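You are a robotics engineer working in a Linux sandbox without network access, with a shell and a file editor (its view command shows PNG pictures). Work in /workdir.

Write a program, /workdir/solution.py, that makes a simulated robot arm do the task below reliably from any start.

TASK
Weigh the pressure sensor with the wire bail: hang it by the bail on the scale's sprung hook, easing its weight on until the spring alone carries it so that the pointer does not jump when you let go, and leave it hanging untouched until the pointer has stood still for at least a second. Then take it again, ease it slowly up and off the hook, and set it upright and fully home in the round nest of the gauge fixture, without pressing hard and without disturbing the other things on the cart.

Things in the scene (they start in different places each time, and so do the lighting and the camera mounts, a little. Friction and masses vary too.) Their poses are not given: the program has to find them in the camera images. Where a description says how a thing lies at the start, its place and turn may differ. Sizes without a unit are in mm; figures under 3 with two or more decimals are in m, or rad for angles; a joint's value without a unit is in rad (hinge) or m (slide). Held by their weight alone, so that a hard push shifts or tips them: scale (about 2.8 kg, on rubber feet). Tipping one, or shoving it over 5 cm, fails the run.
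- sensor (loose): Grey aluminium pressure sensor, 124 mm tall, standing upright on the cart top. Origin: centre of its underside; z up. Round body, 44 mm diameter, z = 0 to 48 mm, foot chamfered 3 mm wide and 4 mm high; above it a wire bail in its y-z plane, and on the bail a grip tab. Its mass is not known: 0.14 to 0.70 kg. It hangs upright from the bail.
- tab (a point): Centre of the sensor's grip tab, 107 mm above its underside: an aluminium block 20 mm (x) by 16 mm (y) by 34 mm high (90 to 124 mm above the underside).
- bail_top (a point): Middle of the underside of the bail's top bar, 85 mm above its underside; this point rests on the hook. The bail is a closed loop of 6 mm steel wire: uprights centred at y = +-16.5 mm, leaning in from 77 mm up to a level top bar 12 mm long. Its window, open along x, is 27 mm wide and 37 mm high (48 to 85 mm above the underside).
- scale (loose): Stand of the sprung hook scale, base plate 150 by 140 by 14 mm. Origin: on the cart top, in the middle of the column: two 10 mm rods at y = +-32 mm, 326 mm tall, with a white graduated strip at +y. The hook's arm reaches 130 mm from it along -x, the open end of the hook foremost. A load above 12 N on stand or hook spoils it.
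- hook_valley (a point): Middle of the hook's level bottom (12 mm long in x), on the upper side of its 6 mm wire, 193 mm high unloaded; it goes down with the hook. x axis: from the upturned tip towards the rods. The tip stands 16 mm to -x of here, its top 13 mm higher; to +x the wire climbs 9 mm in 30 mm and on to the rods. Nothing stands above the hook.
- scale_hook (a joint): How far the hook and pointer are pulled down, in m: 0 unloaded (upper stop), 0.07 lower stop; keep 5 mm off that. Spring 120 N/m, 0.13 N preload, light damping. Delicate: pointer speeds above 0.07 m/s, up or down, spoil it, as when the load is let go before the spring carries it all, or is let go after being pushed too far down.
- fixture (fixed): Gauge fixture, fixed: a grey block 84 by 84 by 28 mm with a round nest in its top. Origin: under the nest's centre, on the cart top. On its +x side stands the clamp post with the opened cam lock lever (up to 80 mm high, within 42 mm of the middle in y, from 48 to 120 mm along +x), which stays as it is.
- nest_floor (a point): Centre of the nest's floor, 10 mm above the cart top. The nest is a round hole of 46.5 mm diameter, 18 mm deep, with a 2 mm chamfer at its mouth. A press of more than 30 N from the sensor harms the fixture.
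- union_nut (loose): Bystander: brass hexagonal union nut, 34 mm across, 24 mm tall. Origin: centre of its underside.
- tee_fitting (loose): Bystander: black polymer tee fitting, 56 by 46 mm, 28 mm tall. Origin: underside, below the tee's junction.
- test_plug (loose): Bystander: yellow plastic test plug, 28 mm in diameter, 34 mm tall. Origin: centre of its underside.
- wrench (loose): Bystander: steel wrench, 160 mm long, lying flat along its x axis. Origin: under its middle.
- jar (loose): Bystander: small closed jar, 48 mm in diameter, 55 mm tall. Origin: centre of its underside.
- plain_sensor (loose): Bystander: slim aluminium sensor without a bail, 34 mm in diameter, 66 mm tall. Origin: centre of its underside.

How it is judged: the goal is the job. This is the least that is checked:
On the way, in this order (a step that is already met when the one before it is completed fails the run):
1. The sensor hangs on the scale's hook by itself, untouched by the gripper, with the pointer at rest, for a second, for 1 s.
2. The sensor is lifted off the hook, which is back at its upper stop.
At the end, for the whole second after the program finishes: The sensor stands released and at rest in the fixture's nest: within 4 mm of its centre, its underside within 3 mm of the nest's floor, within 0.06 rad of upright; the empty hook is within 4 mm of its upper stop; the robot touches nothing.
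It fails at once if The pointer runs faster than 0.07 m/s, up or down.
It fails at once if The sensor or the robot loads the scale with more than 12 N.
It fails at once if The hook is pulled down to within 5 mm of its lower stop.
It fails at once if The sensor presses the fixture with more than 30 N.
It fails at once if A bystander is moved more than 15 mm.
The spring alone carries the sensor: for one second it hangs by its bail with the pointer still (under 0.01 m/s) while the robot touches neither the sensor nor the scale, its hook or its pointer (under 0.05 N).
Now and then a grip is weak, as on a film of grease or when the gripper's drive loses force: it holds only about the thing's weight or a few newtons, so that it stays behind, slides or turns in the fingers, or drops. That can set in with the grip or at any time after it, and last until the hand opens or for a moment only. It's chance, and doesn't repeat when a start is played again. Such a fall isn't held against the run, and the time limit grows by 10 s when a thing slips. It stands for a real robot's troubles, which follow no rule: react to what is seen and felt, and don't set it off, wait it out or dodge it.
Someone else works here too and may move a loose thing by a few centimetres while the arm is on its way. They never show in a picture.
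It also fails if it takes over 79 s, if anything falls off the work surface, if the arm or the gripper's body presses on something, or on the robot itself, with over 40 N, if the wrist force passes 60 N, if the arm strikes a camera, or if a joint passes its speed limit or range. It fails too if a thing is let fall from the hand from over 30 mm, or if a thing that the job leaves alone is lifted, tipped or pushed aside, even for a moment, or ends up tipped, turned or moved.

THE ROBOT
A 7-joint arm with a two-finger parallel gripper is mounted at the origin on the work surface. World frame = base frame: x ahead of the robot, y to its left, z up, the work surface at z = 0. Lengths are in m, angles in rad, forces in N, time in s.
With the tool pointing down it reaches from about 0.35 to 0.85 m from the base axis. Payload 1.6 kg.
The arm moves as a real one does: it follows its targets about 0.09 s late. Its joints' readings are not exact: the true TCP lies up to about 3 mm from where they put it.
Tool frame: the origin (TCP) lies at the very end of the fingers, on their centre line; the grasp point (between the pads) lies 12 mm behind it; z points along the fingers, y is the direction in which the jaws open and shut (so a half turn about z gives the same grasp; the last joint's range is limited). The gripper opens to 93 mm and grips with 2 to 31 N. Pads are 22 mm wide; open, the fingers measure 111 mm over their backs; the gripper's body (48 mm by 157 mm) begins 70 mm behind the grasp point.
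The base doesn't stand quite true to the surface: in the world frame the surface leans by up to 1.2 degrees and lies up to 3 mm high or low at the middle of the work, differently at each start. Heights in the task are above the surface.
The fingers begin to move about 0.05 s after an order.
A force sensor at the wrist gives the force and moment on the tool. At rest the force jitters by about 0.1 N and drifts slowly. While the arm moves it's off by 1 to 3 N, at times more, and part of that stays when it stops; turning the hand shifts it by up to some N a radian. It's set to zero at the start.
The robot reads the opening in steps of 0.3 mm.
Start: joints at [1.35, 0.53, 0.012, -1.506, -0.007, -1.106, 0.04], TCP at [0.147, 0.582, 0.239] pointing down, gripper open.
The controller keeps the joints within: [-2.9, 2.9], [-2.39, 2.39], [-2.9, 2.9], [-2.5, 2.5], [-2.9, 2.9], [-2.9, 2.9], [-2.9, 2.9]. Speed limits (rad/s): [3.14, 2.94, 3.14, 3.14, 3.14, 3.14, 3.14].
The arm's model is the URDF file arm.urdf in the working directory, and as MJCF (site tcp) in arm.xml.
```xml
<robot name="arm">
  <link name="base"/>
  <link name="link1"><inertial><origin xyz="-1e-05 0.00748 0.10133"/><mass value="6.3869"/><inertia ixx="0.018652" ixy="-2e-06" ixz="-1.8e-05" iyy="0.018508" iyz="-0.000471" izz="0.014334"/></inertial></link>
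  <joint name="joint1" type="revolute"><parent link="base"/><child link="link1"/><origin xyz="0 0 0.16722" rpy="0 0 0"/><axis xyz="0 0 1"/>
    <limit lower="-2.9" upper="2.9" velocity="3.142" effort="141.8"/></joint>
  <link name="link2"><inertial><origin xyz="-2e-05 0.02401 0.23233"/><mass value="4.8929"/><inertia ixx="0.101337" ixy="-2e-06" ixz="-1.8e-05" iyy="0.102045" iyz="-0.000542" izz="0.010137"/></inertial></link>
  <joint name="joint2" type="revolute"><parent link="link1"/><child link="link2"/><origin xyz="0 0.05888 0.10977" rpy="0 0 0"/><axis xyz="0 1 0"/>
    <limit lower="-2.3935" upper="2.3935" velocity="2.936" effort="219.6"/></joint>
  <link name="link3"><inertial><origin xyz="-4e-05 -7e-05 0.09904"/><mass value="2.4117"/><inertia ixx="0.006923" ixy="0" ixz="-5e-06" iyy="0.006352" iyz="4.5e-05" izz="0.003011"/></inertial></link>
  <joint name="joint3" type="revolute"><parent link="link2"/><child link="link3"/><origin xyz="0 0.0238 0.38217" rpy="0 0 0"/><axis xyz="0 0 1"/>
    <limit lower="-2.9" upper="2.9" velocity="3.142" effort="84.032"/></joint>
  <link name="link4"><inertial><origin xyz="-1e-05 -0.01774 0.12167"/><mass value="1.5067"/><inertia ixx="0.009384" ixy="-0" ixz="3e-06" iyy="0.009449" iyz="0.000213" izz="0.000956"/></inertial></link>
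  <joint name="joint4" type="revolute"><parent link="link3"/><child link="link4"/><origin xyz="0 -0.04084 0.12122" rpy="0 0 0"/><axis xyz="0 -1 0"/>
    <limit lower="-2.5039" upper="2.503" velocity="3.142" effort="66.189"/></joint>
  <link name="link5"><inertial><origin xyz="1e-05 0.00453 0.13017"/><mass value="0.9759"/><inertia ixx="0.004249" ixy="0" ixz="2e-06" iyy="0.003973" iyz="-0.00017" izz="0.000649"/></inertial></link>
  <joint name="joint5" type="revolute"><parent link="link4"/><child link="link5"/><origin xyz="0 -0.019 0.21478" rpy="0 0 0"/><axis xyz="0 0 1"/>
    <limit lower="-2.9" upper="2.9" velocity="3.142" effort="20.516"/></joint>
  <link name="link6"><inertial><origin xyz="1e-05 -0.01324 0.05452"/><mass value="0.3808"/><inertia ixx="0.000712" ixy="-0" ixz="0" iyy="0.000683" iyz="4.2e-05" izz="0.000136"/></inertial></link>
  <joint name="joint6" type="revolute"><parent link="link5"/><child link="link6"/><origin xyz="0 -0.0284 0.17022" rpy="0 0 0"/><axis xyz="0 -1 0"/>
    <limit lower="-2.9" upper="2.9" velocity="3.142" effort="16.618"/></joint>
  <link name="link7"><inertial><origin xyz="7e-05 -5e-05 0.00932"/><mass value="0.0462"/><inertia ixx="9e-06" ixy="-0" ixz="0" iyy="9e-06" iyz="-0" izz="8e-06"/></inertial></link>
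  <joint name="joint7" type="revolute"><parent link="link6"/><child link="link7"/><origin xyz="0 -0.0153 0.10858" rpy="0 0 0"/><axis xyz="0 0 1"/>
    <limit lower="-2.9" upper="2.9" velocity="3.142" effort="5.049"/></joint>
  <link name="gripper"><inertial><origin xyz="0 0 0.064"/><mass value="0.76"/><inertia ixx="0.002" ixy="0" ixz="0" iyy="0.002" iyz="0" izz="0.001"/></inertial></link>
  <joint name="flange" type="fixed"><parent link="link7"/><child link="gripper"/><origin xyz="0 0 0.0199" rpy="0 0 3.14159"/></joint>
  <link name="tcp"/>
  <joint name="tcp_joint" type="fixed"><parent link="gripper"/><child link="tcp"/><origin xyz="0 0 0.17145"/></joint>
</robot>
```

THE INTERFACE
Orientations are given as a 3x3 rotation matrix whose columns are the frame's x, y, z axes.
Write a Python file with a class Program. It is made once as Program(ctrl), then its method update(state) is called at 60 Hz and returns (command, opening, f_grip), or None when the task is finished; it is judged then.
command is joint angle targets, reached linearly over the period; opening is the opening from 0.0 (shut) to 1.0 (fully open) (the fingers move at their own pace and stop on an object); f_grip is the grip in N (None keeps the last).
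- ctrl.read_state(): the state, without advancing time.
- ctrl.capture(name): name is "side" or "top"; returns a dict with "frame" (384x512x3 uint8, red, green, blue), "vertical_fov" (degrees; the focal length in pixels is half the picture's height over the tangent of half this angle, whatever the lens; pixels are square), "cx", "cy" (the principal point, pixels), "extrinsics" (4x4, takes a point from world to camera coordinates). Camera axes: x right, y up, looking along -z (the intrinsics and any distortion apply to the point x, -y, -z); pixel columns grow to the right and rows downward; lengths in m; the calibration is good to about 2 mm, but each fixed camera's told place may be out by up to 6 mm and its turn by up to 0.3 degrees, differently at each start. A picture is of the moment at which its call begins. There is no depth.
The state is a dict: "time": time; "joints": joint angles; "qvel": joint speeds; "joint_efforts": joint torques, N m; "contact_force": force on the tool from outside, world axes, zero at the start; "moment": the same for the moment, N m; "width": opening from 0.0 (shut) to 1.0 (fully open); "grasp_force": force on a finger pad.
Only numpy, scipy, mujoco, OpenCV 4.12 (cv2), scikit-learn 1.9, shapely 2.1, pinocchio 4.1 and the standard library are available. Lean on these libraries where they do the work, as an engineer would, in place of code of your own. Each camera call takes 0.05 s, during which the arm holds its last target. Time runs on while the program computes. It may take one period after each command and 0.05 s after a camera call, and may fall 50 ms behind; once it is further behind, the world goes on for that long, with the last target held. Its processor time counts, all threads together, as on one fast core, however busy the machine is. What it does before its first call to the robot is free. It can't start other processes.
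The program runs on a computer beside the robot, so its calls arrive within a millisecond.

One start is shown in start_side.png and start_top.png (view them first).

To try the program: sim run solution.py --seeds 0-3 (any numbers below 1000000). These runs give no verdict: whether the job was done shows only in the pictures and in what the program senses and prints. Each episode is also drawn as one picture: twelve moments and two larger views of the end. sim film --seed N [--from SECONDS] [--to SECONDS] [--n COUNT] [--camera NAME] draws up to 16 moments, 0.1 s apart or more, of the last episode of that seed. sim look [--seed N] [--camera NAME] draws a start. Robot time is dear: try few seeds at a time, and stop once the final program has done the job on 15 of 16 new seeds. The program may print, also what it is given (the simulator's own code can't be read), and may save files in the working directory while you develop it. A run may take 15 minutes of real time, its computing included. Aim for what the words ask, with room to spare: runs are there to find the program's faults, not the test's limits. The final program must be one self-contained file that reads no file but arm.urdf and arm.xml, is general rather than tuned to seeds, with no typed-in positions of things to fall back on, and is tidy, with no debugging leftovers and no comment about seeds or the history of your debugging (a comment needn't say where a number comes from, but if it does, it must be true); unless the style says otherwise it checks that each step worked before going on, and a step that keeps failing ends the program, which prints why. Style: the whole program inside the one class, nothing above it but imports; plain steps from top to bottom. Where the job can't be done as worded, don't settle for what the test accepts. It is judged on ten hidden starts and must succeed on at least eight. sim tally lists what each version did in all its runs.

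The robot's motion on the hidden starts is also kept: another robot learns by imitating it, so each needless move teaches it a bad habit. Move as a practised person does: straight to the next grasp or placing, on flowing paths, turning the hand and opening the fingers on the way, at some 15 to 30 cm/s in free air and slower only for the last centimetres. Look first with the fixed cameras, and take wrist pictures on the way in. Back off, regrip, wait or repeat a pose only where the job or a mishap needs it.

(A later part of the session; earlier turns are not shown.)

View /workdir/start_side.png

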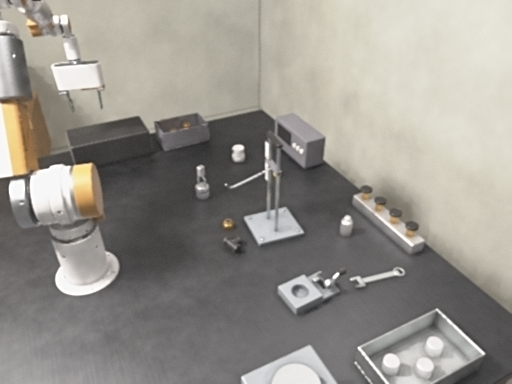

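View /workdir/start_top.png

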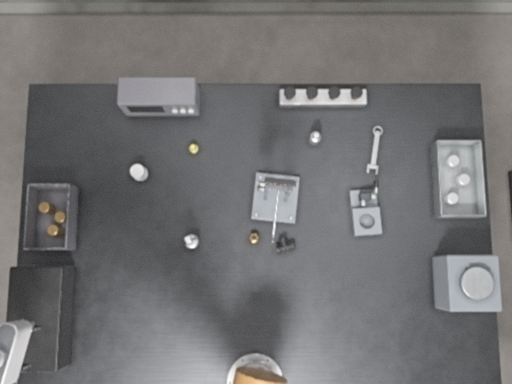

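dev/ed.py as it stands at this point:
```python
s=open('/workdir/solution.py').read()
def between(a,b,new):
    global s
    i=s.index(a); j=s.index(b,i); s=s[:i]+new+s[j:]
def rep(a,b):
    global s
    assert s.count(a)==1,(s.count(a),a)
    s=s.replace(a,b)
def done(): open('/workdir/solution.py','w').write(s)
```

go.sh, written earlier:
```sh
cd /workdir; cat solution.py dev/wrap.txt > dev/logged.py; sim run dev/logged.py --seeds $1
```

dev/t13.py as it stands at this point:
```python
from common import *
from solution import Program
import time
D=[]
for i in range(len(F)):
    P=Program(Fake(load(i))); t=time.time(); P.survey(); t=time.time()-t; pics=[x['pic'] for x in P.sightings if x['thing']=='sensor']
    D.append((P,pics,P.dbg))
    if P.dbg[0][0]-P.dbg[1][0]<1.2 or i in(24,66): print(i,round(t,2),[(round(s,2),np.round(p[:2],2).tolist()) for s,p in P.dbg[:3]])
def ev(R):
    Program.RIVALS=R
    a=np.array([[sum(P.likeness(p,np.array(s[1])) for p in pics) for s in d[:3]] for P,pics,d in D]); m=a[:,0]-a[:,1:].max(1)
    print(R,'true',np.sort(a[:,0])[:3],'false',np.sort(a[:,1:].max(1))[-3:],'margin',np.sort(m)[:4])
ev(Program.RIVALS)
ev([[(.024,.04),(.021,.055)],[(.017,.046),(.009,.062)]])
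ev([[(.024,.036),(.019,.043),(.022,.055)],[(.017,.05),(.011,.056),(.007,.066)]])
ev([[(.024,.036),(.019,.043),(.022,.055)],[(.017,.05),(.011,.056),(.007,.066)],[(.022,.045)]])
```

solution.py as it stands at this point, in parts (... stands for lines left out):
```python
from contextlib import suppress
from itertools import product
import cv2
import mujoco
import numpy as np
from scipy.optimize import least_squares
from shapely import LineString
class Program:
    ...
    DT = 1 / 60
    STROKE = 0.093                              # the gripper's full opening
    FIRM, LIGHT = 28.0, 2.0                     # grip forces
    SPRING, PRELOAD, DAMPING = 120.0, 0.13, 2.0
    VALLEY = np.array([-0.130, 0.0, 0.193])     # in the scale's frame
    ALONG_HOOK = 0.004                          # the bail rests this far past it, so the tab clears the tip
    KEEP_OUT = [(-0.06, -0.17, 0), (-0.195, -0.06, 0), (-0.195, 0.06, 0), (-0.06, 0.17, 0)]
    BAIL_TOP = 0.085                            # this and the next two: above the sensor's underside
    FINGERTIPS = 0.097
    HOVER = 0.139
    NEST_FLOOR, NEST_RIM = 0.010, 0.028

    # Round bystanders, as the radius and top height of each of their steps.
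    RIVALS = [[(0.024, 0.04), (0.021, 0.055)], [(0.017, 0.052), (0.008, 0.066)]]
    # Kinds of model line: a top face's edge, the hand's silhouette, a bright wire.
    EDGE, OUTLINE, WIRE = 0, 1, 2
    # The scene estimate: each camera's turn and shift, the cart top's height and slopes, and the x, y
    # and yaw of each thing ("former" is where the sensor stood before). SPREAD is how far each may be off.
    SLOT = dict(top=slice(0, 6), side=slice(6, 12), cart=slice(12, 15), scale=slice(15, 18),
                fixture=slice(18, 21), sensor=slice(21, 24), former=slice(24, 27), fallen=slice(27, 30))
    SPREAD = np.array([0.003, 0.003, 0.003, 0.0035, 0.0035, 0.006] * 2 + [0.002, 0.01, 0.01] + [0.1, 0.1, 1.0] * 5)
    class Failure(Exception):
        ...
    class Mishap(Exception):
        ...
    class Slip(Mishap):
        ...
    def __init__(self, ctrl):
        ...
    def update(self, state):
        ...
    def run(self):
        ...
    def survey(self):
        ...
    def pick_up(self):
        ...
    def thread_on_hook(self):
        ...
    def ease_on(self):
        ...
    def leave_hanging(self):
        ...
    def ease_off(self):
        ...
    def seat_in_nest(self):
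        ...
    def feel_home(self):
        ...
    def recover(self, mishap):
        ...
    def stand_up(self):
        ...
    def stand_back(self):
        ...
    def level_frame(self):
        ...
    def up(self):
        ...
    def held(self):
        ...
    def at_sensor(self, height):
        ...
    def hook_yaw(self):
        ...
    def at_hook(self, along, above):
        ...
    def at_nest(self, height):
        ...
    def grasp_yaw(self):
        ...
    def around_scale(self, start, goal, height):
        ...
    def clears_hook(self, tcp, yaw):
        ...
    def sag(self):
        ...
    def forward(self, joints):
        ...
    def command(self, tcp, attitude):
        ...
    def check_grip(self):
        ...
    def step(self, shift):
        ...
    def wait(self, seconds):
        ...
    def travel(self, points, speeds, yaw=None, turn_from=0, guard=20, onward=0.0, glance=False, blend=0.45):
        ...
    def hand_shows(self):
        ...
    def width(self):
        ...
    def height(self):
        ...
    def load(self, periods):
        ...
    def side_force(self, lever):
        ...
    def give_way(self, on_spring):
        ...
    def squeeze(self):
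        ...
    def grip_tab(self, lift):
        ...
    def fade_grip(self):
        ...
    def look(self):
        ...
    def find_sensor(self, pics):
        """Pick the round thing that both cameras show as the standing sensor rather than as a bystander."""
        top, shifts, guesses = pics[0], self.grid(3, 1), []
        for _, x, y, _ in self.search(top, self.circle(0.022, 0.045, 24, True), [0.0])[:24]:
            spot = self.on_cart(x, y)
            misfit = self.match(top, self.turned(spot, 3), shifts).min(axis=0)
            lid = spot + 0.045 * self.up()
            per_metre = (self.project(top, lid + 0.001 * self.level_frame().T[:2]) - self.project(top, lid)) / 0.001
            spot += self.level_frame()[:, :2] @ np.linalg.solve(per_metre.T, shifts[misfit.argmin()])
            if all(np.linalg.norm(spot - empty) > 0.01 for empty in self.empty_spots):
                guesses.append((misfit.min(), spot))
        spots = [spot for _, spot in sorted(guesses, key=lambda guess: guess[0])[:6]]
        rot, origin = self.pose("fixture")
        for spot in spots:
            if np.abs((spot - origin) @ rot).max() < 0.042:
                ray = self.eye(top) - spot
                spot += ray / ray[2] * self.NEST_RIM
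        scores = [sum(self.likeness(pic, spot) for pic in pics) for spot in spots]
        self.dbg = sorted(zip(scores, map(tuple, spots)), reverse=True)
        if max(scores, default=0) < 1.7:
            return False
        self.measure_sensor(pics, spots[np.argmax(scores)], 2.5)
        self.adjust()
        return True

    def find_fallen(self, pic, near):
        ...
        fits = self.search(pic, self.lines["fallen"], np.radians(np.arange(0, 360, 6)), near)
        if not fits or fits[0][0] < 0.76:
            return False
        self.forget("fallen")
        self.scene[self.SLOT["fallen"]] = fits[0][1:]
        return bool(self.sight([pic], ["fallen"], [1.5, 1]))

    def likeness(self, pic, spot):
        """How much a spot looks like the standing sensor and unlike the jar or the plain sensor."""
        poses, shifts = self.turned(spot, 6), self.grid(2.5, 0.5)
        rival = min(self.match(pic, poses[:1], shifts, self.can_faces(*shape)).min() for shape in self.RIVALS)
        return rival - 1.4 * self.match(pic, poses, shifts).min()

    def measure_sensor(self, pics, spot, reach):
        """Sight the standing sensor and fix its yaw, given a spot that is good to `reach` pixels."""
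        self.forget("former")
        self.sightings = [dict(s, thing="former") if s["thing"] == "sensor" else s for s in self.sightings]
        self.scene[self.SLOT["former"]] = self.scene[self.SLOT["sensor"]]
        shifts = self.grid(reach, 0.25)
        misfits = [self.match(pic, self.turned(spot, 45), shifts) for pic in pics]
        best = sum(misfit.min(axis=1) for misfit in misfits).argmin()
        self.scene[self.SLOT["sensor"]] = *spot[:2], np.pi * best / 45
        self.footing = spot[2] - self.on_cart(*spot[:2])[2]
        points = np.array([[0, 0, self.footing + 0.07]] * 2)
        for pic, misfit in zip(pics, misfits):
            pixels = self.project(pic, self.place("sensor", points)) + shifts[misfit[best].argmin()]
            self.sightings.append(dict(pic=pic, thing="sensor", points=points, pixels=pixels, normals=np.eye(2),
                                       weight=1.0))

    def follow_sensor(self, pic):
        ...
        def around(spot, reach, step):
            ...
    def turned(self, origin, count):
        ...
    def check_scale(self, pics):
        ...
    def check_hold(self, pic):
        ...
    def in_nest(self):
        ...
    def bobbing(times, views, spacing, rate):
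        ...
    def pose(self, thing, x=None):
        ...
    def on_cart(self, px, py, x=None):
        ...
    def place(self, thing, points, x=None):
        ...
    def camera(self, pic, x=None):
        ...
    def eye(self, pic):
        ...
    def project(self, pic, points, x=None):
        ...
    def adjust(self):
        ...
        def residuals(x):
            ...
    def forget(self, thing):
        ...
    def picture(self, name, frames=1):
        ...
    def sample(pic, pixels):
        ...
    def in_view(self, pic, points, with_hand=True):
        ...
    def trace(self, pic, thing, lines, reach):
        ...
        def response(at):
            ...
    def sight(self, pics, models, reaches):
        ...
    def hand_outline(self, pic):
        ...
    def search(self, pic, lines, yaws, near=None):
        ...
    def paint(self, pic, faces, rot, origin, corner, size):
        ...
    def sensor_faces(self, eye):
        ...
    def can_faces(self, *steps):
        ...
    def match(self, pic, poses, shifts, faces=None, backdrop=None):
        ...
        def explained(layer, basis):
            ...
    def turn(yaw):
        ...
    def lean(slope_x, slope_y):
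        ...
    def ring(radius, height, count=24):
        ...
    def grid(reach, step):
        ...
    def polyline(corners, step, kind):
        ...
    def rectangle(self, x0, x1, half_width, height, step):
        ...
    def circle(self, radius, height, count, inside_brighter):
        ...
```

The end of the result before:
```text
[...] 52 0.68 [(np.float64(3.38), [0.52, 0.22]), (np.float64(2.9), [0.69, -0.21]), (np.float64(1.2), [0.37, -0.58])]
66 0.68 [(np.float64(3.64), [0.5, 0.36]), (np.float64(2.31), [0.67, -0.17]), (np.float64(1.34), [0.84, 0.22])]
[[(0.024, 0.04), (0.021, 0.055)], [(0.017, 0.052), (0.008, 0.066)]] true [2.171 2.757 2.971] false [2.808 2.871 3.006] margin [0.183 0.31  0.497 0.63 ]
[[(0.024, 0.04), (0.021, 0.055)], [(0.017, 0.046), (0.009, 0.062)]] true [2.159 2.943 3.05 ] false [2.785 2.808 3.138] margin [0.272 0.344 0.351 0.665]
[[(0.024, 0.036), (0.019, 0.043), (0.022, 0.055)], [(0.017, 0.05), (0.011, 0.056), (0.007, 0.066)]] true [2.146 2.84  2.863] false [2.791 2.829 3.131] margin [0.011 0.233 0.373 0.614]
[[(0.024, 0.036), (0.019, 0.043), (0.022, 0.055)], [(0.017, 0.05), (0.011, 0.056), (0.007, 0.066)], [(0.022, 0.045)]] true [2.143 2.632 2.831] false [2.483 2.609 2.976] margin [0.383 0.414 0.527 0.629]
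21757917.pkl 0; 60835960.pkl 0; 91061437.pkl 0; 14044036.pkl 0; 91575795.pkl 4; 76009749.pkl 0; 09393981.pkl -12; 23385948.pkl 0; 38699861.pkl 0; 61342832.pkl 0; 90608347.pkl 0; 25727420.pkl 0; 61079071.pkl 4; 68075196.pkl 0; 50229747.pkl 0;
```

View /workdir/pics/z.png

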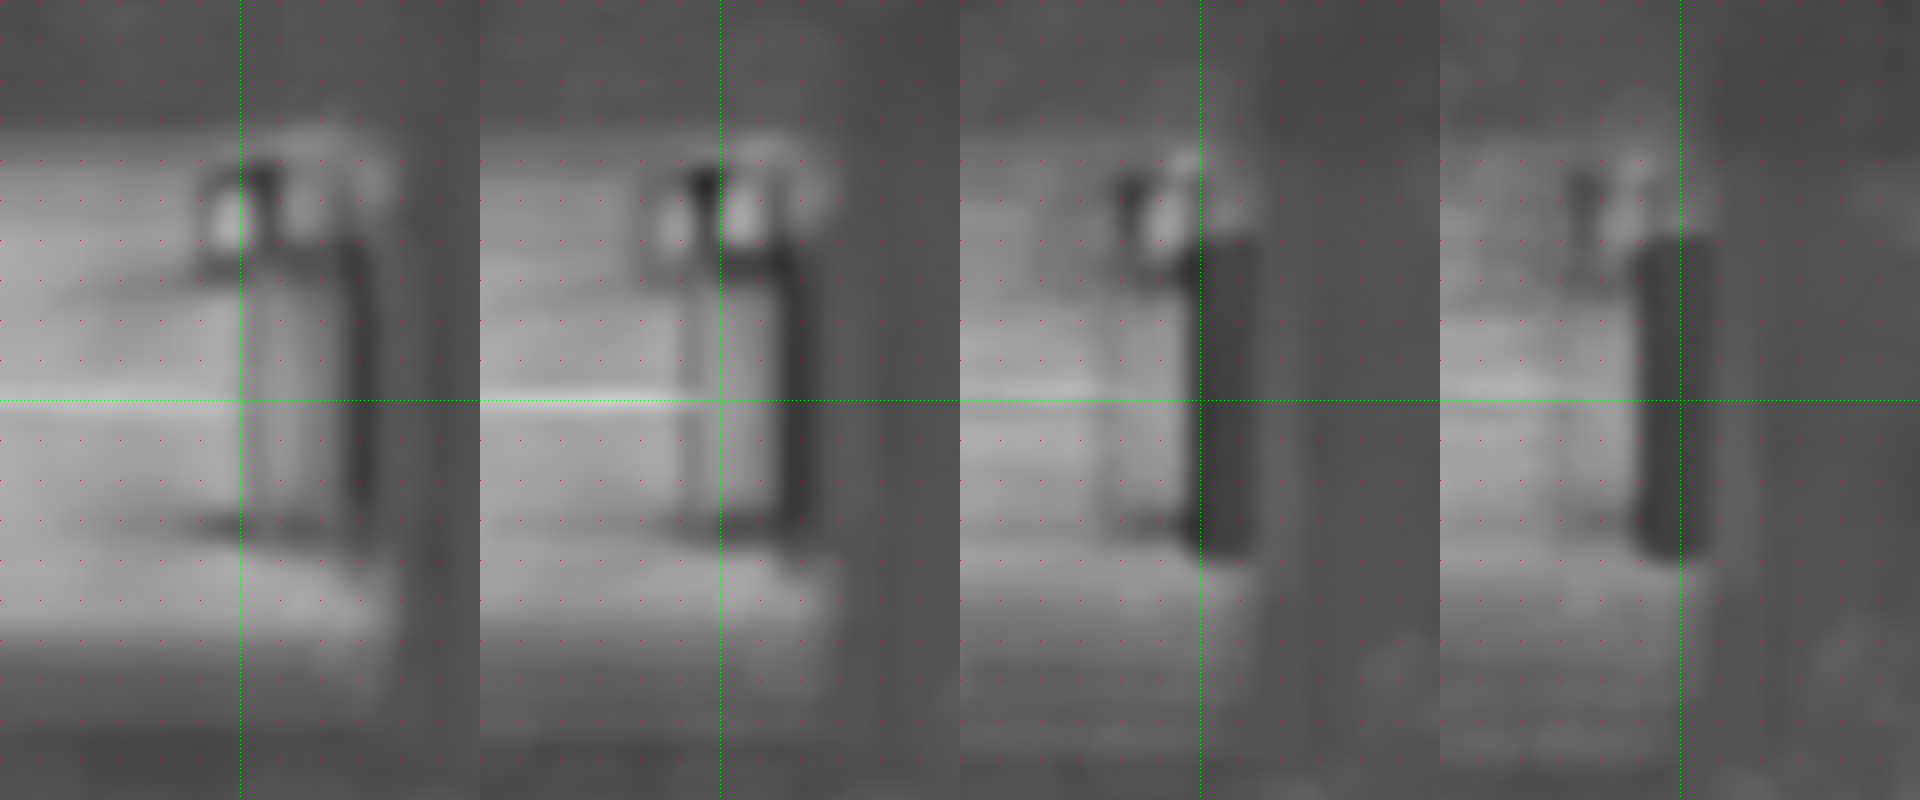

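```bash
cd /workdir/dev; python - <<'E'
from ed import *
import ed,re
between("    def likeness","    def measure_sensor",'''    def likeness(self, pics, spot):
        """How much a spot looks like the standing sensor, with its tab's bright top, and unlike a bystander."""
        poses, shifts, score = self.turned(spot, 6), self.grid(2.5, 0.5), 0.0
        for pic in pics:
            own = self.match(pic, poses, shifts).min(axis=0)
            rival = min(self.match(pic, poses[:1], shifts, self.can_faces(*shape)).min() for shape in self.RIVALS)
            score += rival - 1.4 * own.min()
        tab = self.project(pics[1], spot + np.outer([0.124, 0.1], self.up())) + shifts[own.argmin()]
        top, side = self.sample(pics[1], tab[:, None] + self.grid(1, 1)).mean(axis=1)
        return score + 2 * np.tanh(max(top - side, 0) / 30)

''')
rep("sum(self.likeness(pic, spot) for pic in pics)","self.likeness(pics, spot)")
rep("(0.008, 0.066)]]","(0.008, 0.066)], [(0.022, 0.045)]]")
rep("unlike a bystander.","unlike a bystander.")
done()
E
sed -i '/^def ev/,$d; s/<1.2 or i in(24,66)/<2/' t13.py; cat >> t13.py <<'E'
a=np.array([[s[0] for s in d[:2]] for _,_,d in D]); print(np.sort(a[:,0])[:5],np.sort(a[:,1])[-5:])
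E
OMP_NUM_THREADS=1 python t13.py
```

```text
18 0.72 [(np.float64(4.34), [0.56, 0.31]), (np.float64(3.34), [0.46, 0.62]), (np.float64(1.65), [0.56, -0.61])]
20 0.71 [(np.float64(4.09), [0.51, 0.1]), (np.float64(2.33), [0.7, -0.18]), (np.float64(2.26), [0.84, 0.18])]
[4.075 4.087 4.335 4.719 4.983] [3.338 3.376 3.521 3.585 3.696]
```

```bash
cd /workdir && cat -n solution.py | sed -n 1,480p
```

```bash
cd /workdir && cat -n solution.py | sed -n '481,$p'
```

```bash
cd /workdir && cat dev/go.sh dev/wrap.txt dev/ed.py dev/mc.py dev/common.py dev/t13.py; sim tally
```

```text
     1	from contextlib import suppress
     2	from itertools import product
     3	
     4	import cv2
     5	import mujoco
     6	import numpy as np
     7	from scipy.optimize import least_squares
     8	from shapely import LineString
     9	
    10	
    11	class Program:
    12	    """Weighs the bail sensor on the sprung hook, then seats it in the gauge fixture.
    13	
    14	    run() lists the steps. They are generators that yield once per control period.
    15	    """
    16	
    17	    DT = 1 / 60
    18	    STROKE = 0.093                              # the gripper's full opening
    19	    FIRM, LIGHT = 28.0, 2.0                     # grip forces
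    20	    SPRING, PRELOAD, DAMPING = 120.0, 0.13, 2.0
    21	    VALLEY = np.array([-0.130, 0.0, 0.193])     # in the scale's frame
    22	    ALONG_HOOK = 0.004                          # the bail rests this far past it, so the tab clears the tip
    23	    KEEP_OUT = [(-0.06, -0.17, 0), (-0.195, -0.06, 0), (-0.195, 0.06, 0), (-0.06, 0.17, 0)]
    24	    BAIL_TOP = 0.085                            # this and the next two: above the sensor's underside
    25	    FINGERTIPS = 0.097
    26	    HOVER = 0.139
    27	    NEST_FLOOR, NEST_RIM = 0.010, 0.028
    28	
    29	    # Round bystanders, as the radius and top height of each of their steps.
    30	    RIVALS = [[(0.024, 0.04), (0.021, 0.055)], [(0.017, 0.052), (0.008, 0.066)], [(0.022, 0.045)]]
    31	    # Kinds of model line: a top face's edge, the hand's silhouette, a bright wire.
    32	    EDGE, OUTLINE, WIRE = 0, 1, 2
    33	    # The scene estimate: each camera's turn and shift, the cart top's height and slopes, and the x, y
    34	    # and yaw of each thing ("former" is where the sensor stood before). SPREAD is how far each may be off.
    35	    SLOT = dict(top=slice(0, 6), side=slice(6, 12), cart=slice(12, 15), scale=slice(15, 18),
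    36	                fixture=slice(18, 21), sensor=slice(21, 24), former=slice(24, 27), fallen=slice(27, 30))
    37	    SPREAD = np.array([0.003, 0.003, 0.003, 0.0035, 0.0035, 0.006] * 2 + [0.002, 0.01, 0.01] + [0.1, 0.1, 1.0] * 5)
    38	
    39	    class Failure(Exception):
    40	        """The job cannot go on."""
    41	
    42	    class Mishap(Exception):
    43	        """The sensor is not where it should be: find it and take it again."""
    44	
    45	    class Slip(Mishap):
    46	        """The fingers did not hold the sensor."""
    47	
    48	    def __init__(self, ctrl):
    49	        self.ctrl = ctrl
    50	        self.model = mujoco.MjModel.from_xml_path("arm.xml")
    51	        self.data = mujoco.MjData(self.model)
    52	
    53	        self.plate = self.rectangle(-0.07, 0.08, 0.07, 0.014, 0.013)
    54	        wire = self.polyline([[-0.122, 0, 0.192], [-0.094, 0, 0.2], [-0.02, 0, 0.224]], 0.004, self.WIRE)
    55	        self.lines = dict(scale=np.vstack([self.rectangle(-0.07, 0.08, 0.07, 0.014, 0.008), wire]),
    56	                          fixture=np.vstack([self.rectangle(-0.0428, 0.0428, 0.0428, self.NEST_RIM, 0.007),
    57	                                             self.circle(0.0236, self.NEST_RIM, 16, False)]))
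    58	        self.lines["fallen"] = np.vstack([self.rectangle(-0.061, -0.017, 0.02, 0.024, 0.005),
    59	                                          self.rectangle(0.028, 0.062, 0.0095, 0.024, 0.005)])
    60	        rounding = self.ring(0.021, 0) @ self.turn(np.pi / 24).T
    61	        self.hand_body = np.vstack([rounding + np.sign(rounding) * [0.0025, 0.0566, 0] - [0, 0, 0.09],
    62	                                    rounding + np.sign(rounding) * [0.0042, 0.058, 0] - [0, 0, 0.172]])
    63	        cells = product(np.linspace(-0.027, 0.027, 19), np.arange(-0.018, 0.124, 0.003))
    64	        self.sensor_screen = np.array([(u, z) for u, z in cells if z < 0.09 or abs(u) < 0.017])
    65	
    66	        self.scene = np.zeros(len(self.SPREAD))
    67	        self.sightings, self.glances, self.empty_spots = [], [], []
    68	        self.velocity = np.zeros(3)
    69	        self.forces, self.moments = [], []      # the wrist's readings in every period so far
    70	        self.unloaded = []                      # its vertical readings with the fingers open
    71	        self.holding = self.on_hook = self.weighed = self.seated = False
    72	        self.opening, self.grip = self.STROKE, self.FIRM
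    73	        self.steps = self.run()
    74	
    75	    def update(self, state):
    76	        self.state = state
    77	        self.forces.append(state["contact_force"])
    78	        self.moments.append(state["moment"])
    79	        if self.width() > 0.03:
    80	            self.unloaded.append(state["contact_force"][2])
    81	        try:
    82	            next(self.steps)
    83	        except StopIteration:
    84	            return None
    85	        except self.Failure as why:
    86	            print("Stopped:", why)
    87	            return None
    88	        return self.joints, self.opening / self.STROKE, self.grip
    89	
    90	    # ------------------------------------------------------------------ the job
    91	
    92	    def run(self):
    93	        self.joints = np.array(self.state["joints"])
    94	        self.tcp, rot = self.forward(self.joints)
    95	        self.attitude = np.array([np.arctan2(rot[1, 0], rot[0, 0]), rot[0, 2], rot[1, 2]])
    96	        self.survey()
    97	        mishaps = 0
    98	        while not self.seated:
    99	            try:
   100	                if not self.on_hook:
   101	                    yield from self.pick_up()
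   102	                    if not self.weighed:
   103	                        yield from self.thread_on_hook()
   104	                        yield from self.ease_on()
   105	                if self.on_hook:
   106	                    yield from self.leave_hanging()
   107	                    yield from self.ease_off()
   108	                yield from self.seat_in_nest()
   109	            except self.Mishap as what:
   110	                print(f"Mishap at {self.state['time']:.1f} s: {what}.")
   111	                mishaps += 1
   112	                if mishaps > 6:
   113	                    raise self.Failure("too many mishaps")
   114	                yield from self.recover(what)
   115	        print("Done: the sensor was weighed and stands in the nest.")
   116	
   117	    def survey(self):
   118	        """Find the scale, the fixture and the sensor before the arm moves."""
   119	        pics = [self.picture("top", 2), self.picture("side", 2)]
   120	        for thing, outline in (("scale", self.plate), ("fixture", self.lines["fixture"])):
   121	            fits = self.search(pics[0], outline, np.radians(np.arange(-44, 45, 4)))
   122	            if not fits or fits[0][0] < 0.5:
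   123	                raise self.Failure(f"the {thing} is not to be seen")
   124	            self.scene[self.SLOT[thing]] = fits[0][1:]
   125	        self.sight(pics[:1], ["scale", "fixture"], [2])
   126	        self.sight(pics[1:], ["scale", "fixture"], [9])
   127	        self.sightings = []
   128	        self.sight(pics, ["scale", "fixture"], [1.5, 1])
   129	        self.backdrop = pics[1]
   130	        if not self.find_sensor(pics):
   131	            raise self.Failure("the sensor is not to be seen")
   132	
   133	    def pick_up(self):
   134	        """Come down over the sensor, look once more, and grip the tab across its narrow way."""
   135	        if np.linalg.norm(self.tcp - self.at_sensor(self.FINGERTIPS)) > 0.005:
   136	            self.opening = 0.055
   137	            above = self.at_sensor(self.HOVER)
   138	            if not self.clears_hook(above, self.grasp_yaw()):
   139	                raise self.Failure("the sensor stands too close to the hook")
   140	            way = self.around_scale(self.tcp, above, max(self.tcp[2], 0.24))
   141	            back = ([self.tcp] + way)[-1][:2] - above[:2]
   142	            if np.linalg.norm(back) > 0.05:
   143	                way.append(np.r_[above[:2] + 0.035 * back / np.linalg.norm(back), above[2] + 0.075])
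   144	            yield from self.travel(way + [above], [0.28] * len(way) + [0.17], self.grasp_yaw(), glance=True)
   145	            self.follow_sensor((yield from self.look())[1])
   146	            way = [self.at_sensor(self.HOVER - 0.005), self.at_sensor(self.FINGERTIPS)]
   147	            yield from self.travel(way, 0.09, self.grasp_yaw(), guard=6)
   148	        self.zero = np.mean(self.unloaded)
   149	        self.offset = np.array([0, 0, -self.FINGERTIPS])
   150	        yield from self.grip_tab(0.004)
   151	
   152	    def thread_on_hook(self):
   153	        """Lift the sensor, carry it to the hook and pass its bail over the tip."""
   154	        start = len(self.forces) + 30
   155	        ready = self.at_hook(-0.068, 0.023)
   156	        way = [self.tcp + 0.095 * self.up()] + self.around_scale(self.tcp, ready, ready[2])
   157	        yield from self.travel(way + [ready], [0.16] + [0.22] * len(way), self.hook_yaw(), turn_from=1)
   158	        pics = yield from self.look()
   159	        self.check_scale(pics)
   160	        self.check_hold(pics[1])
   161	        self.weight = self.zero - np.mean(self.forces[start:], axis=0)[2]
   162	        if not 1.0 < self.weight < 7.4:
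   163	            raise self.Failure(f"the hand carries {self.weight:.1f} N, which is not the sensor's weight")
   164	        way = [self.at_hook(-0.04, 0.023), self.at_hook(self.ALONG_HOOK, 0.023), self.at_hook(self.ALONG_HOOK, 0.005)]
   165	        yield from self.travel(way, [0.11, 0.07, 0.04], self.hook_yaw(), guard=3, onward=0.022)
   166	        self.level = np.median(self.moments[-45:], axis=0)
   167	
   168	    def ease_on(self):
   169	        """Lower the sensor to the height at which the hand carries none of its weight, and let go.
   170	
   171	        Once the bail is on the hook, every force reading tells that height through the spring's rate.
   172	        """
   173	        marks, speed, settled = [], -self.velocity[2], 0
   174	        lowest = self.at_hook(0, -0.063)[2]
   175	        for _ in range(600):
   176	            on_spring = self.weight - self.load(6)
   177	            if marks or on_spring > 0.55:
   178	                marks.append(self.height() - (self.load(1) + self.DAMPING * speed) / self.SPRING)
   179	            steer = self.give_way(on_spring)
   180	            if np.linalg.norm(steer) > 0.002:
   181	                marks = marks[-8:]
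   182	            to_go = self.tcp[2] - np.mean(marks[-90:]) if marks else 1.0
   183	            speed += np.clip(np.clip(5 * to_go, -0.01, 0.022) - speed, -0.002, 0.002)
   184	            settled = settled + 1 if abs(to_go) < 0.0002 and len(marks) > 30 else 0
   185	            if settled > 5 or self.tcp[2] < lowest:
   186	                break
   187	            yield from self.step((steer - speed * self.up()) * self.DT)
   188	        if settled <= 5:
   189	            raise self.Failure("the spring does not take the sensor's weight")
   190	        yield from self.fade_grip()
   191	
   192	    def leave_hanging(self):
   193	        """Wait with open fingers until the side camera shows that the pointer has stood still."""
   194	        self.opening = 0.04
   195	        yield from self.wait(0.15)
   196	        if self.weighed:
   197	            return
   198	        pic = self.picture("side")
   199	        arm = self.polyline([[-0.1, 0, 0.198], [-0.005, 0, 0.228]], 0.003, self.WIRE)[:, :3]
   200	        arm = self.place("scale", arm) - self.sag() * self.up()
   201	        strip = self.project(pic, arm + np.linspace(-0.008, 0.008, 9)[:, None, None] * self.up())
   202	        rate = np.sqrt(self.SPRING / (self.weight / 9.81 + 0.02))
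   203	        times, views = [], []
   204	        start = still_since = self.state["time"]
   205	        while self.state["time"] < still_since + 1.7:
   206	            times.append(self.state["time"])
   207	            views.append(self.sample(self.picture("side"), strip))
   208	            if len(views) >= 9 and rate * self.bobbing(times[-9:], views[-9:], 0.002, rate) > 0.006:
   209	                still_since = times[-5]
   210	            if times[-1] > start + 10:
   211	                raise self.Failure("the pointer does not come to rest")
   212	            yield
   213	        self.weighed = True
   214	        print(f"The sensor weighs about {self.weight / 9.81:.2f} kg.")
   215	
   216	    def ease_off(self):
   217	        """Take the tab again and raise the sensor until the hook is at its stop and the bail above its tip."""
   218	        shift = self.held() - self.level_frame() @ [0, 0, -self.FINGERTIPS]
   219	        if np.linalg.norm(shift) > 0.005:
   220	            yield from self.travel([self.tcp + shift], 0.05)
   221	            self.offset = np.array([0, 0, -self.FINGERTIPS])
   222	        yield from self.grip_tab(self.sag())
   223	        start, speed = self.tcp[2], 0.0
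   224	        while self.tcp[2] < start + self.sag() + 0.004:
   225	            expected = min(self.weight, (self.height() - start - 0.002) * self.SPRING)
   226	            if self.load(6) < expected - 0.7:
   227	                raise self.Slip("the sensor stays on the hook and slides in the fingers")
   228	            speed = min(speed + 0.002, 0.025)
   229	            yield from self.step((self.give_way(self.weight - self.load(6)) + speed * self.up()) * self.DT)
   230	        if self.load(12) < 0.5 * self.weight:
   231	            raise self.Slip("the sensor did not come off the hook")
   232	
   233	    def seat_in_nest(self):
   234	        """Carry the sensor to the fixture, feel it into the nest, let go and withdraw."""
   235	        above = self.at_nest(self.NEST_RIM + 0.015)
   236	        if self.on_hook:
   237	            clear = self.tcp + 0.019 * self.up()
   238	            way, speeds = [clear, clear - 0.068 * self.pose("scale")[0][:, 0]], [0.05, 0.11]
   239	        else:
   240	            way, speeds = [np.r_[self.tcp[:2], self.at_nest(0.11)[2]]], [0.16]
   241	        way += self.around_scale(way[-1], above, way[-1][2]) + [self.at_nest(0.11), above]
   242	        speeds += [0.22] * (len(way) - len(speeds) - 1) + [0.14]
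   243	        yield from self.travel(way, speeds, self.hook_yaw(), turn_from=1)
   244	        self.check_hold((yield from self.look())[1])
   245	        yield from self.travel([self.at_nest(self.NEST_RIM + 0.002)], 0.04, onward=0.012, blend=0.3)
   246	        yield from self.feel_home()
   247	        self.holding, self.opening = False, 0.045
   248	        yield from self.wait(0.25)
   249	        yield from self.travel([self.tcp + 0.06 * self.up()], 0.15)
   250	        if not self.in_nest():
   251	            raise self.Mishap("the sensor is not home in the nest")
   252	        self.seated = True
   253	
   254	    def feel_home(self):
   255	        """Lower the sensor until the nest's floor carries it, yielding to the chamfers on the way."""
   256	        self.level = np.median(self.moments[-30:], axis=0)
   257	        free = np.mean(self.forces[-30:], axis=0)[2]
   258	        floor, blocked = self.at_nest(self.NEST_FLOOR)[2], 0.0
   259	        for _ in range(720):
   260	            push = np.mean(self.forces[-2:], axis=0)[2] - free
   261	            to_go = self.height() - floor
   262	            side = self.side_force(0.28)
   263	            size = np.linalg.norm(side)
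   264	            if to_go < 0.009 and push > max(2.5, 0.7 * self.weight, 2 * size) or to_go < -0.009:
   265	                return
   266	            speed = np.interp(to_go, [0.005, 0.009], [0.007, 0.012])
   267	            velocity = -speed * np.clip(1 - push / 5, -0.5, 1) * self.up()
   268	            if size > 0.3:
   269	                velocity += side * min(0.003, 0.008 / size)
   270	            blocked = blocked + self.DT if (push > 2.5 or blocked > 0.6) and to_go > 0.012 else 0.0
   271	            if blocked > 0.6:
   272	                # Standing on the rim: circle outwards until the chamfers catch.
   273	                angle = 7 * np.sqrt(blocked - 0.6)
   274	                velocity += 0.012 * np.array([np.cos(angle), np.sin(angle), 0])
   275	            yield from self.step(velocity * self.DT)
   276	        raise self.Failure("the sensor does not go into the nest")
   277	
   278	    def recover(self, mishap):
   279	        """Get the open hand ready to take the sensor again from where it now is."""
   280	        if self.on_hook:
   281	            if self.holding:
   282	                with suppress(self.Slip):
   283	                    yield from self.ease_on()
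   284	            self.opening = 0.04
   285	            yield from self.wait(0.25)
   286	            self.offset[2] = -self.FINGERTIPS
   287	            yield from self.travel([np.r_[self.tcp[:2], self.at_hook(0, -self.sag())[2]]], 0.06)
   288	            return
   289	        if self.holding:
   290	            self.holding = False
   291	            yield from self.travel([self.at_sensor(self.FINGERTIPS)], 0.05, blend=0.2)
   292	            self.opening = 0.032
   293	            yield from self.wait(0.3)
   294	            return
   295	        self.opening = 0.055
   296	        if isinstance(mishap, self.Slip) and np.linalg.norm((self.tcp - self.at_sensor(0))[:2]) < 0.01:
   297	            return
   298	        for _ in range(3):
   299	            lost_at = self.tcp
   300	            yield from self.stand_back()
   301	            pics = yield from self.look()
   302	            if self.weighed and self.in_nest():
   303	                self.seated = True
   304	                return
   305	            if self.find_fallen(pics[0], lost_at):
   306	                yield from self.stand_up()
   307	            elif self.find_sensor(pics, lost_at):
   308	                return
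   309	            else:
   310	                raise self.Failure("the sensor is not to be seen where it was lost")
   311	        raise self.Failure("the fallen sensor cannot be stood up")
   312	
   313	    def stand_up(self):
   314	        """Take the fallen sensor's tab lightly, so that it can turn in the fingers, and swing it up about its foot."""
   315	        rot, middle = self.pose("fallen")
   316	        foot, lying = middle - 0.058 * rot[:, 0], self.scene[self.SLOT["fallen"]][2]
   317	        bearing = np.arctan2(foot[1], foot[0])
   318	        yaw = lying + np.pi * np.round((bearing - lying) / np.pi)
   319	        rises = np.linspace(0, np.pi / 2, 13)
   320	        reach = 0.106 * np.cos(rises) - 0.022 * np.sin(rises)
   321	        height = np.maximum(0.106 * np.sin(rises) + 0.022 * np.cos(rises), 0.11 * np.sin(rises) + 0.019 * np.cos(rises))
   322	        away = (self.hook_yaw() - lying) % (2 * np.pi) - np.pi
   323	        for swing in (0.0, 0.5 * away, away):
   324	            turns = swing * np.clip(rises / 0.9 - 0.3, 0, 1)
   325	            arc = [foot + self.level_frame() @ self.turn(lying + a) @ [r, 0, h - 0.012]
   326	                   for a, r, h in zip(turns, reach, height)]
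   327	            if abs(yaw + swing - bearing) < 2.5 and all(map(self.clears_hook, arc, yaw + turns)):
   328	                break
   329	        else:
   330	            raise self.Failure("the fallen sensor lies too close to the hook")
   331	        self.opening = 0.04
   332	        over = np.r_[arc[0][:2], 0.22]
   333	        way = self.around_scale(self.tcp, over, 0.25) + [over]
   334	        yield from self.travel(way, 0.25, yaw, onward=0.1)
   335	        yield from self.travel([arc[0] + 0.04 * self.up(), arc[0]], [0.2, 0.05], yaw, guard=6)
   336	        yield from self.squeeze()
   337	        self.grip = 3.0
   338	        for part, turn in ((arc[1:3], 0.0), (arc[3:10], swing), (arc[10:], swing)):
   339	            yield from self.travel(part, 0.08, yaw + turn, onward=0.07 * (part[-1] is not arc[-1]))
   340	        self.opening = 0.055
   341	        yield from self.wait(0.4)
   342	
   343	    def stand_back(self):
   344	        """Rise and swing to the left, so that both cameras see the place under the hand."""
   345	        if not self.velocity.any():
   346	            yield from self.wait(0.2)
   347	        bearing = np.arctan2(self.tcp[1], self.tcp[0]) + 0.5
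   348	        way = [np.r_[self.tcp[:2] + 0.25 * self.velocity[:2], 0.25], self.turn(bearing) @ [0.38, 0, 0.25]]
   349	        way[1:1] = self.around_scale(way[0], way[1], 0.25)
   350	        yield from self.travel(way, 0.25, np.clip(self.attitude[0], bearing - 2, bearing + 2))
   351	
   352	    # ------------------------------------------------------------------ where the hand goes
   353	
   354	    def level_frame(self):
   355	        return self.lean(*self.scene[self.SLOT["cart"]][1:])
   356	
   357	    def up(self):
   358	        return self.level_frame()[:, 2]
   359	
   360	    def held(self):
   361	        """From the fingertips to the underside of the held sensor, with the hand turned as for the hook."""
   362	        return self.level_frame() @ self.turn(self.hook_yaw()) @ self.offset
   363	
   364	    def at_sensor(self, height):
   365	        return self.place("sensor", [0, 0, self.footing + height])
   366	
   367	    def hook_yaw(self):
   368	        return self.scene[self.SLOT["scale"]][2]
   369	
   370	    def at_hook(self, along, above):
   371	        """Hand position that puts the bail's top this far along and above the unloaded hook's valley."""
   372	        return self.place("scale", self.VALLEY + [along, 0, above - self.BAIL_TOP]) - self.held()
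   373	
   374	    def at_nest(self, height):
   375	        return self.place("fixture", [0, 0, height]) - self.held()
   376	
   377	    def grasp_yaw(self):
   378	        """Of the equal grasps half a turn apart, the one that needs least turning, there and on to the hook."""
   379	        x, y, yaw = self.scene[self.SLOT["sensor"]]
   380	        options = [a for a in yaw + np.pi * np.arange(-3, 4) if abs(a - np.arctan2(y, x)) < 2.5]
   381	        return min(options, key=lambda a: abs(a - self.attitude[0]) + abs(a - self.hook_yaw()))
   382	
   383	    def around_scale(self, start, goal, height):
   384	        """The corners, if any, of the shortest way that passes in front of the scale's column and hook."""
   385	        rot, origin = self.pose("scale")
   386	        here, end = (start - origin) @ rot, (goal - origin) @ rot
   387	        way = []
   388	        while True:
   389	            ahead = [c for c in self.KEEP_OUT if (c[1] - here[1]) * (end[1] - c[1]) > 0]
   390	            here = min([end] + ahead, key=lambda c: np.arctan2(c[0] - here[0], abs(c[1] - here[1])))
   391	            if here is end:
   392	                return way
   393	            way.append(np.r_[self.place("scale", here)[:2], height])
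   394	
   395	    def clears_hook(self, tcp, yaw):
   396	        """Whether, seen from above, the gripper's body keeps off the hook and its arm."""
   397	        ends = tcp + np.array([[0, -0.056, 0], [0, 0.056, 0]]) @ self.turn(yaw).T
   398	        arm = self.place("scale", [self.VALLEY - [0.016, 0, 0], self.VALLEY * [0, 0, 1]])
   399	        return LineString(ends[:, :2]).distance(LineString(arm[:, :2])) > 0.032
   400	
   401	    def sag(self):
   402	        """How far the sensor's weight pulls the hook down."""
   403	        return (self.weight - self.PRELOAD) / self.SPRING
   404	
   405	    # ------------------------------------------------------------------ arm and fingers
   406	
   407	    def forward(self, joints):
   408	        self.data.qpos[:] = joints
   409	        mujoco.mj_kinematics(self.model, self.data)
   410	        mujoco.mj_comPos(self.model, self.data)
   411	        return self.data.site("tcp").xpos.copy(), self.data.site("tcp").xmat.reshape(3, 3).copy()
   412	
   413	    def command(self, tcp, attitude):
   414	        """One period with the hand at `tcp`, pointing down; `attitude` is its yaw and two slopes."""
   415	        target = self.lean(*attitude[1:]) @ self.turn(attitude[0]) @ np.diag([1, -1, -1])
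   416	        joints, jacobian, used = self.joints.copy(), np.zeros((6, 7)), [0, 1, 3, 4, 5, 6]
   417	        for _ in range(3):
   418	            position, rot = self.forward(joints)
   419	            mujoco.mj_jacSite(self.model, self.data, jacobian[:3], jacobian[3:], self.model.site("tcp").id)
   420	            error = np.r_[tcp - position, cv2.Rodrigues(target @ rot.T)[0].ravel()]
   421	            joints[used] += np.linalg.solve(jacobian[:, used], error)
   422	        if np.any(np.abs(joints) > self.model.jnt_range[:, 1] - 0.02) or np.abs(joints - self.joints).max() > 2.6 * self.DT:
   423	            raise self.Failure("the way leads out of the arm's reach")
   424	        self.velocity = (tcp - self.tcp) / self.DT
   425	        self.joints, self.tcp, self.attitude = joints, tcp, attitude
   426	        yield
   427	        if self.holding:
   428	            self.check_grip()
   429	
   430	    def check_grip(self):
   431	        """Notice a lost sensor, and a failing grip while the cart or the hook can still take the sensor back."""
   432	        along, across, above = (self.tcp - self.at_hook(0, 0)) @ self.pose("scale")[0]
   433	        self.on_hook = -0.016 < along < 0.02 and abs(across) < 0.012 and -0.07 < above < 0.04
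   434	        if self.width() < 0.011:
   435	            self.holding = False
   436	            raise self.Slip("the sensor slipped out of the fingers")
   437	        if self.tcp[2] > self.supported_below:
   438	            self.supported_below = -np.inf
   439	        elif self.state["grasp_force"] < 0.75 * self.FIRM:
   440	            self.supported_below = -np.inf
   441	            raise self.Slip(f"the grip gave way to {self.state['grasp_force']:.0f} N")
   442	
   443	    def step(self, shift):
   444	        yield from self.command(self.tcp + shift, self.attitude)
   445	
   446	    def wait(self, seconds):
   447	        for _ in range(round(seconds / self.DT)):
   448	            yield from self.step(0.0)
   449	
   450	    def travel(self, points, speeds, yaw=None, turn_from=0, guard=20, onward=0.0, glance=False, blend=0.45):
   451	        """Flow from the present motion through the points, corners rounded, turning to `yaw` on the way.
   452	
   453	        The turn starts with leg `turn_from`. A change of force above `guard` is a collision. The move
   454	        hands over to the next step at the speed `onward`. With `glance`, a top picture is kept for
   455	        look() if the hand turns out of that camera's sight.
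   456	        """
   457	        run_on = self.velocity * blend / 2
   458	        points = np.vstack([self.tcp - run_on, self.tcp + run_on] + list(points))
   459	        attitude = np.r_[self.attitude[0] if yaw is None else yaw, self.scene[self.SLOT["cart"]][1:]]
   460	        spans = np.linalg.norm(np.diff(points[1:], axis=0), axis=1) / speeds + 1e-6
   461	        spans[turn_from:] *= max(1, abs(attitude[0] - self.attitude[0]) / 1.4 / spans[turn_from:].sum())
   462	        knots = np.r_[-blend, 0, np.cumsum(spans)]
   463	        window = np.hanning(round(blend / self.DT) + 1)
   464	        times = np.arange(2 - len(window), knots[-1] / self.DT + len(window) - 2) * self.DT
   465	        columns = [np.interp(times, knots, column) for column in points.T]
   466	        columns += [np.interp(times, knots[[turn_from + 1, -1]], ends) for ends in zip(self.attitude, attitude)]
   467	        path = np.transpose([np.convolve(column, window / window.sum(), "valid") for column in columns])
   468	        before = np.mean(self.forces[-10:], axis=0)
   469	        for k, row in enumerate(path):
   470	            showed = self.hand_shows()
   471	            yield from self.command(row[:3], row[3:])
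   472	            if glance and showed and not self.hand_shows():
   473	                self.glances.append(self.picture("top"))
   474	            if np.linalg.norm(np.mean(self.forces[-3:], axis=0) - before) > guard:
   475	                raise self.Failure("the hand ran into something")
   476	            if k > len(path) - len(window) / 2 and np.linalg.norm(self.velocity) < onward:
   477	                break
   478	
   479	    def hand_shows(self):
   480	        """Whether an end of the gripper's body sticks out from under the forearm."""
```

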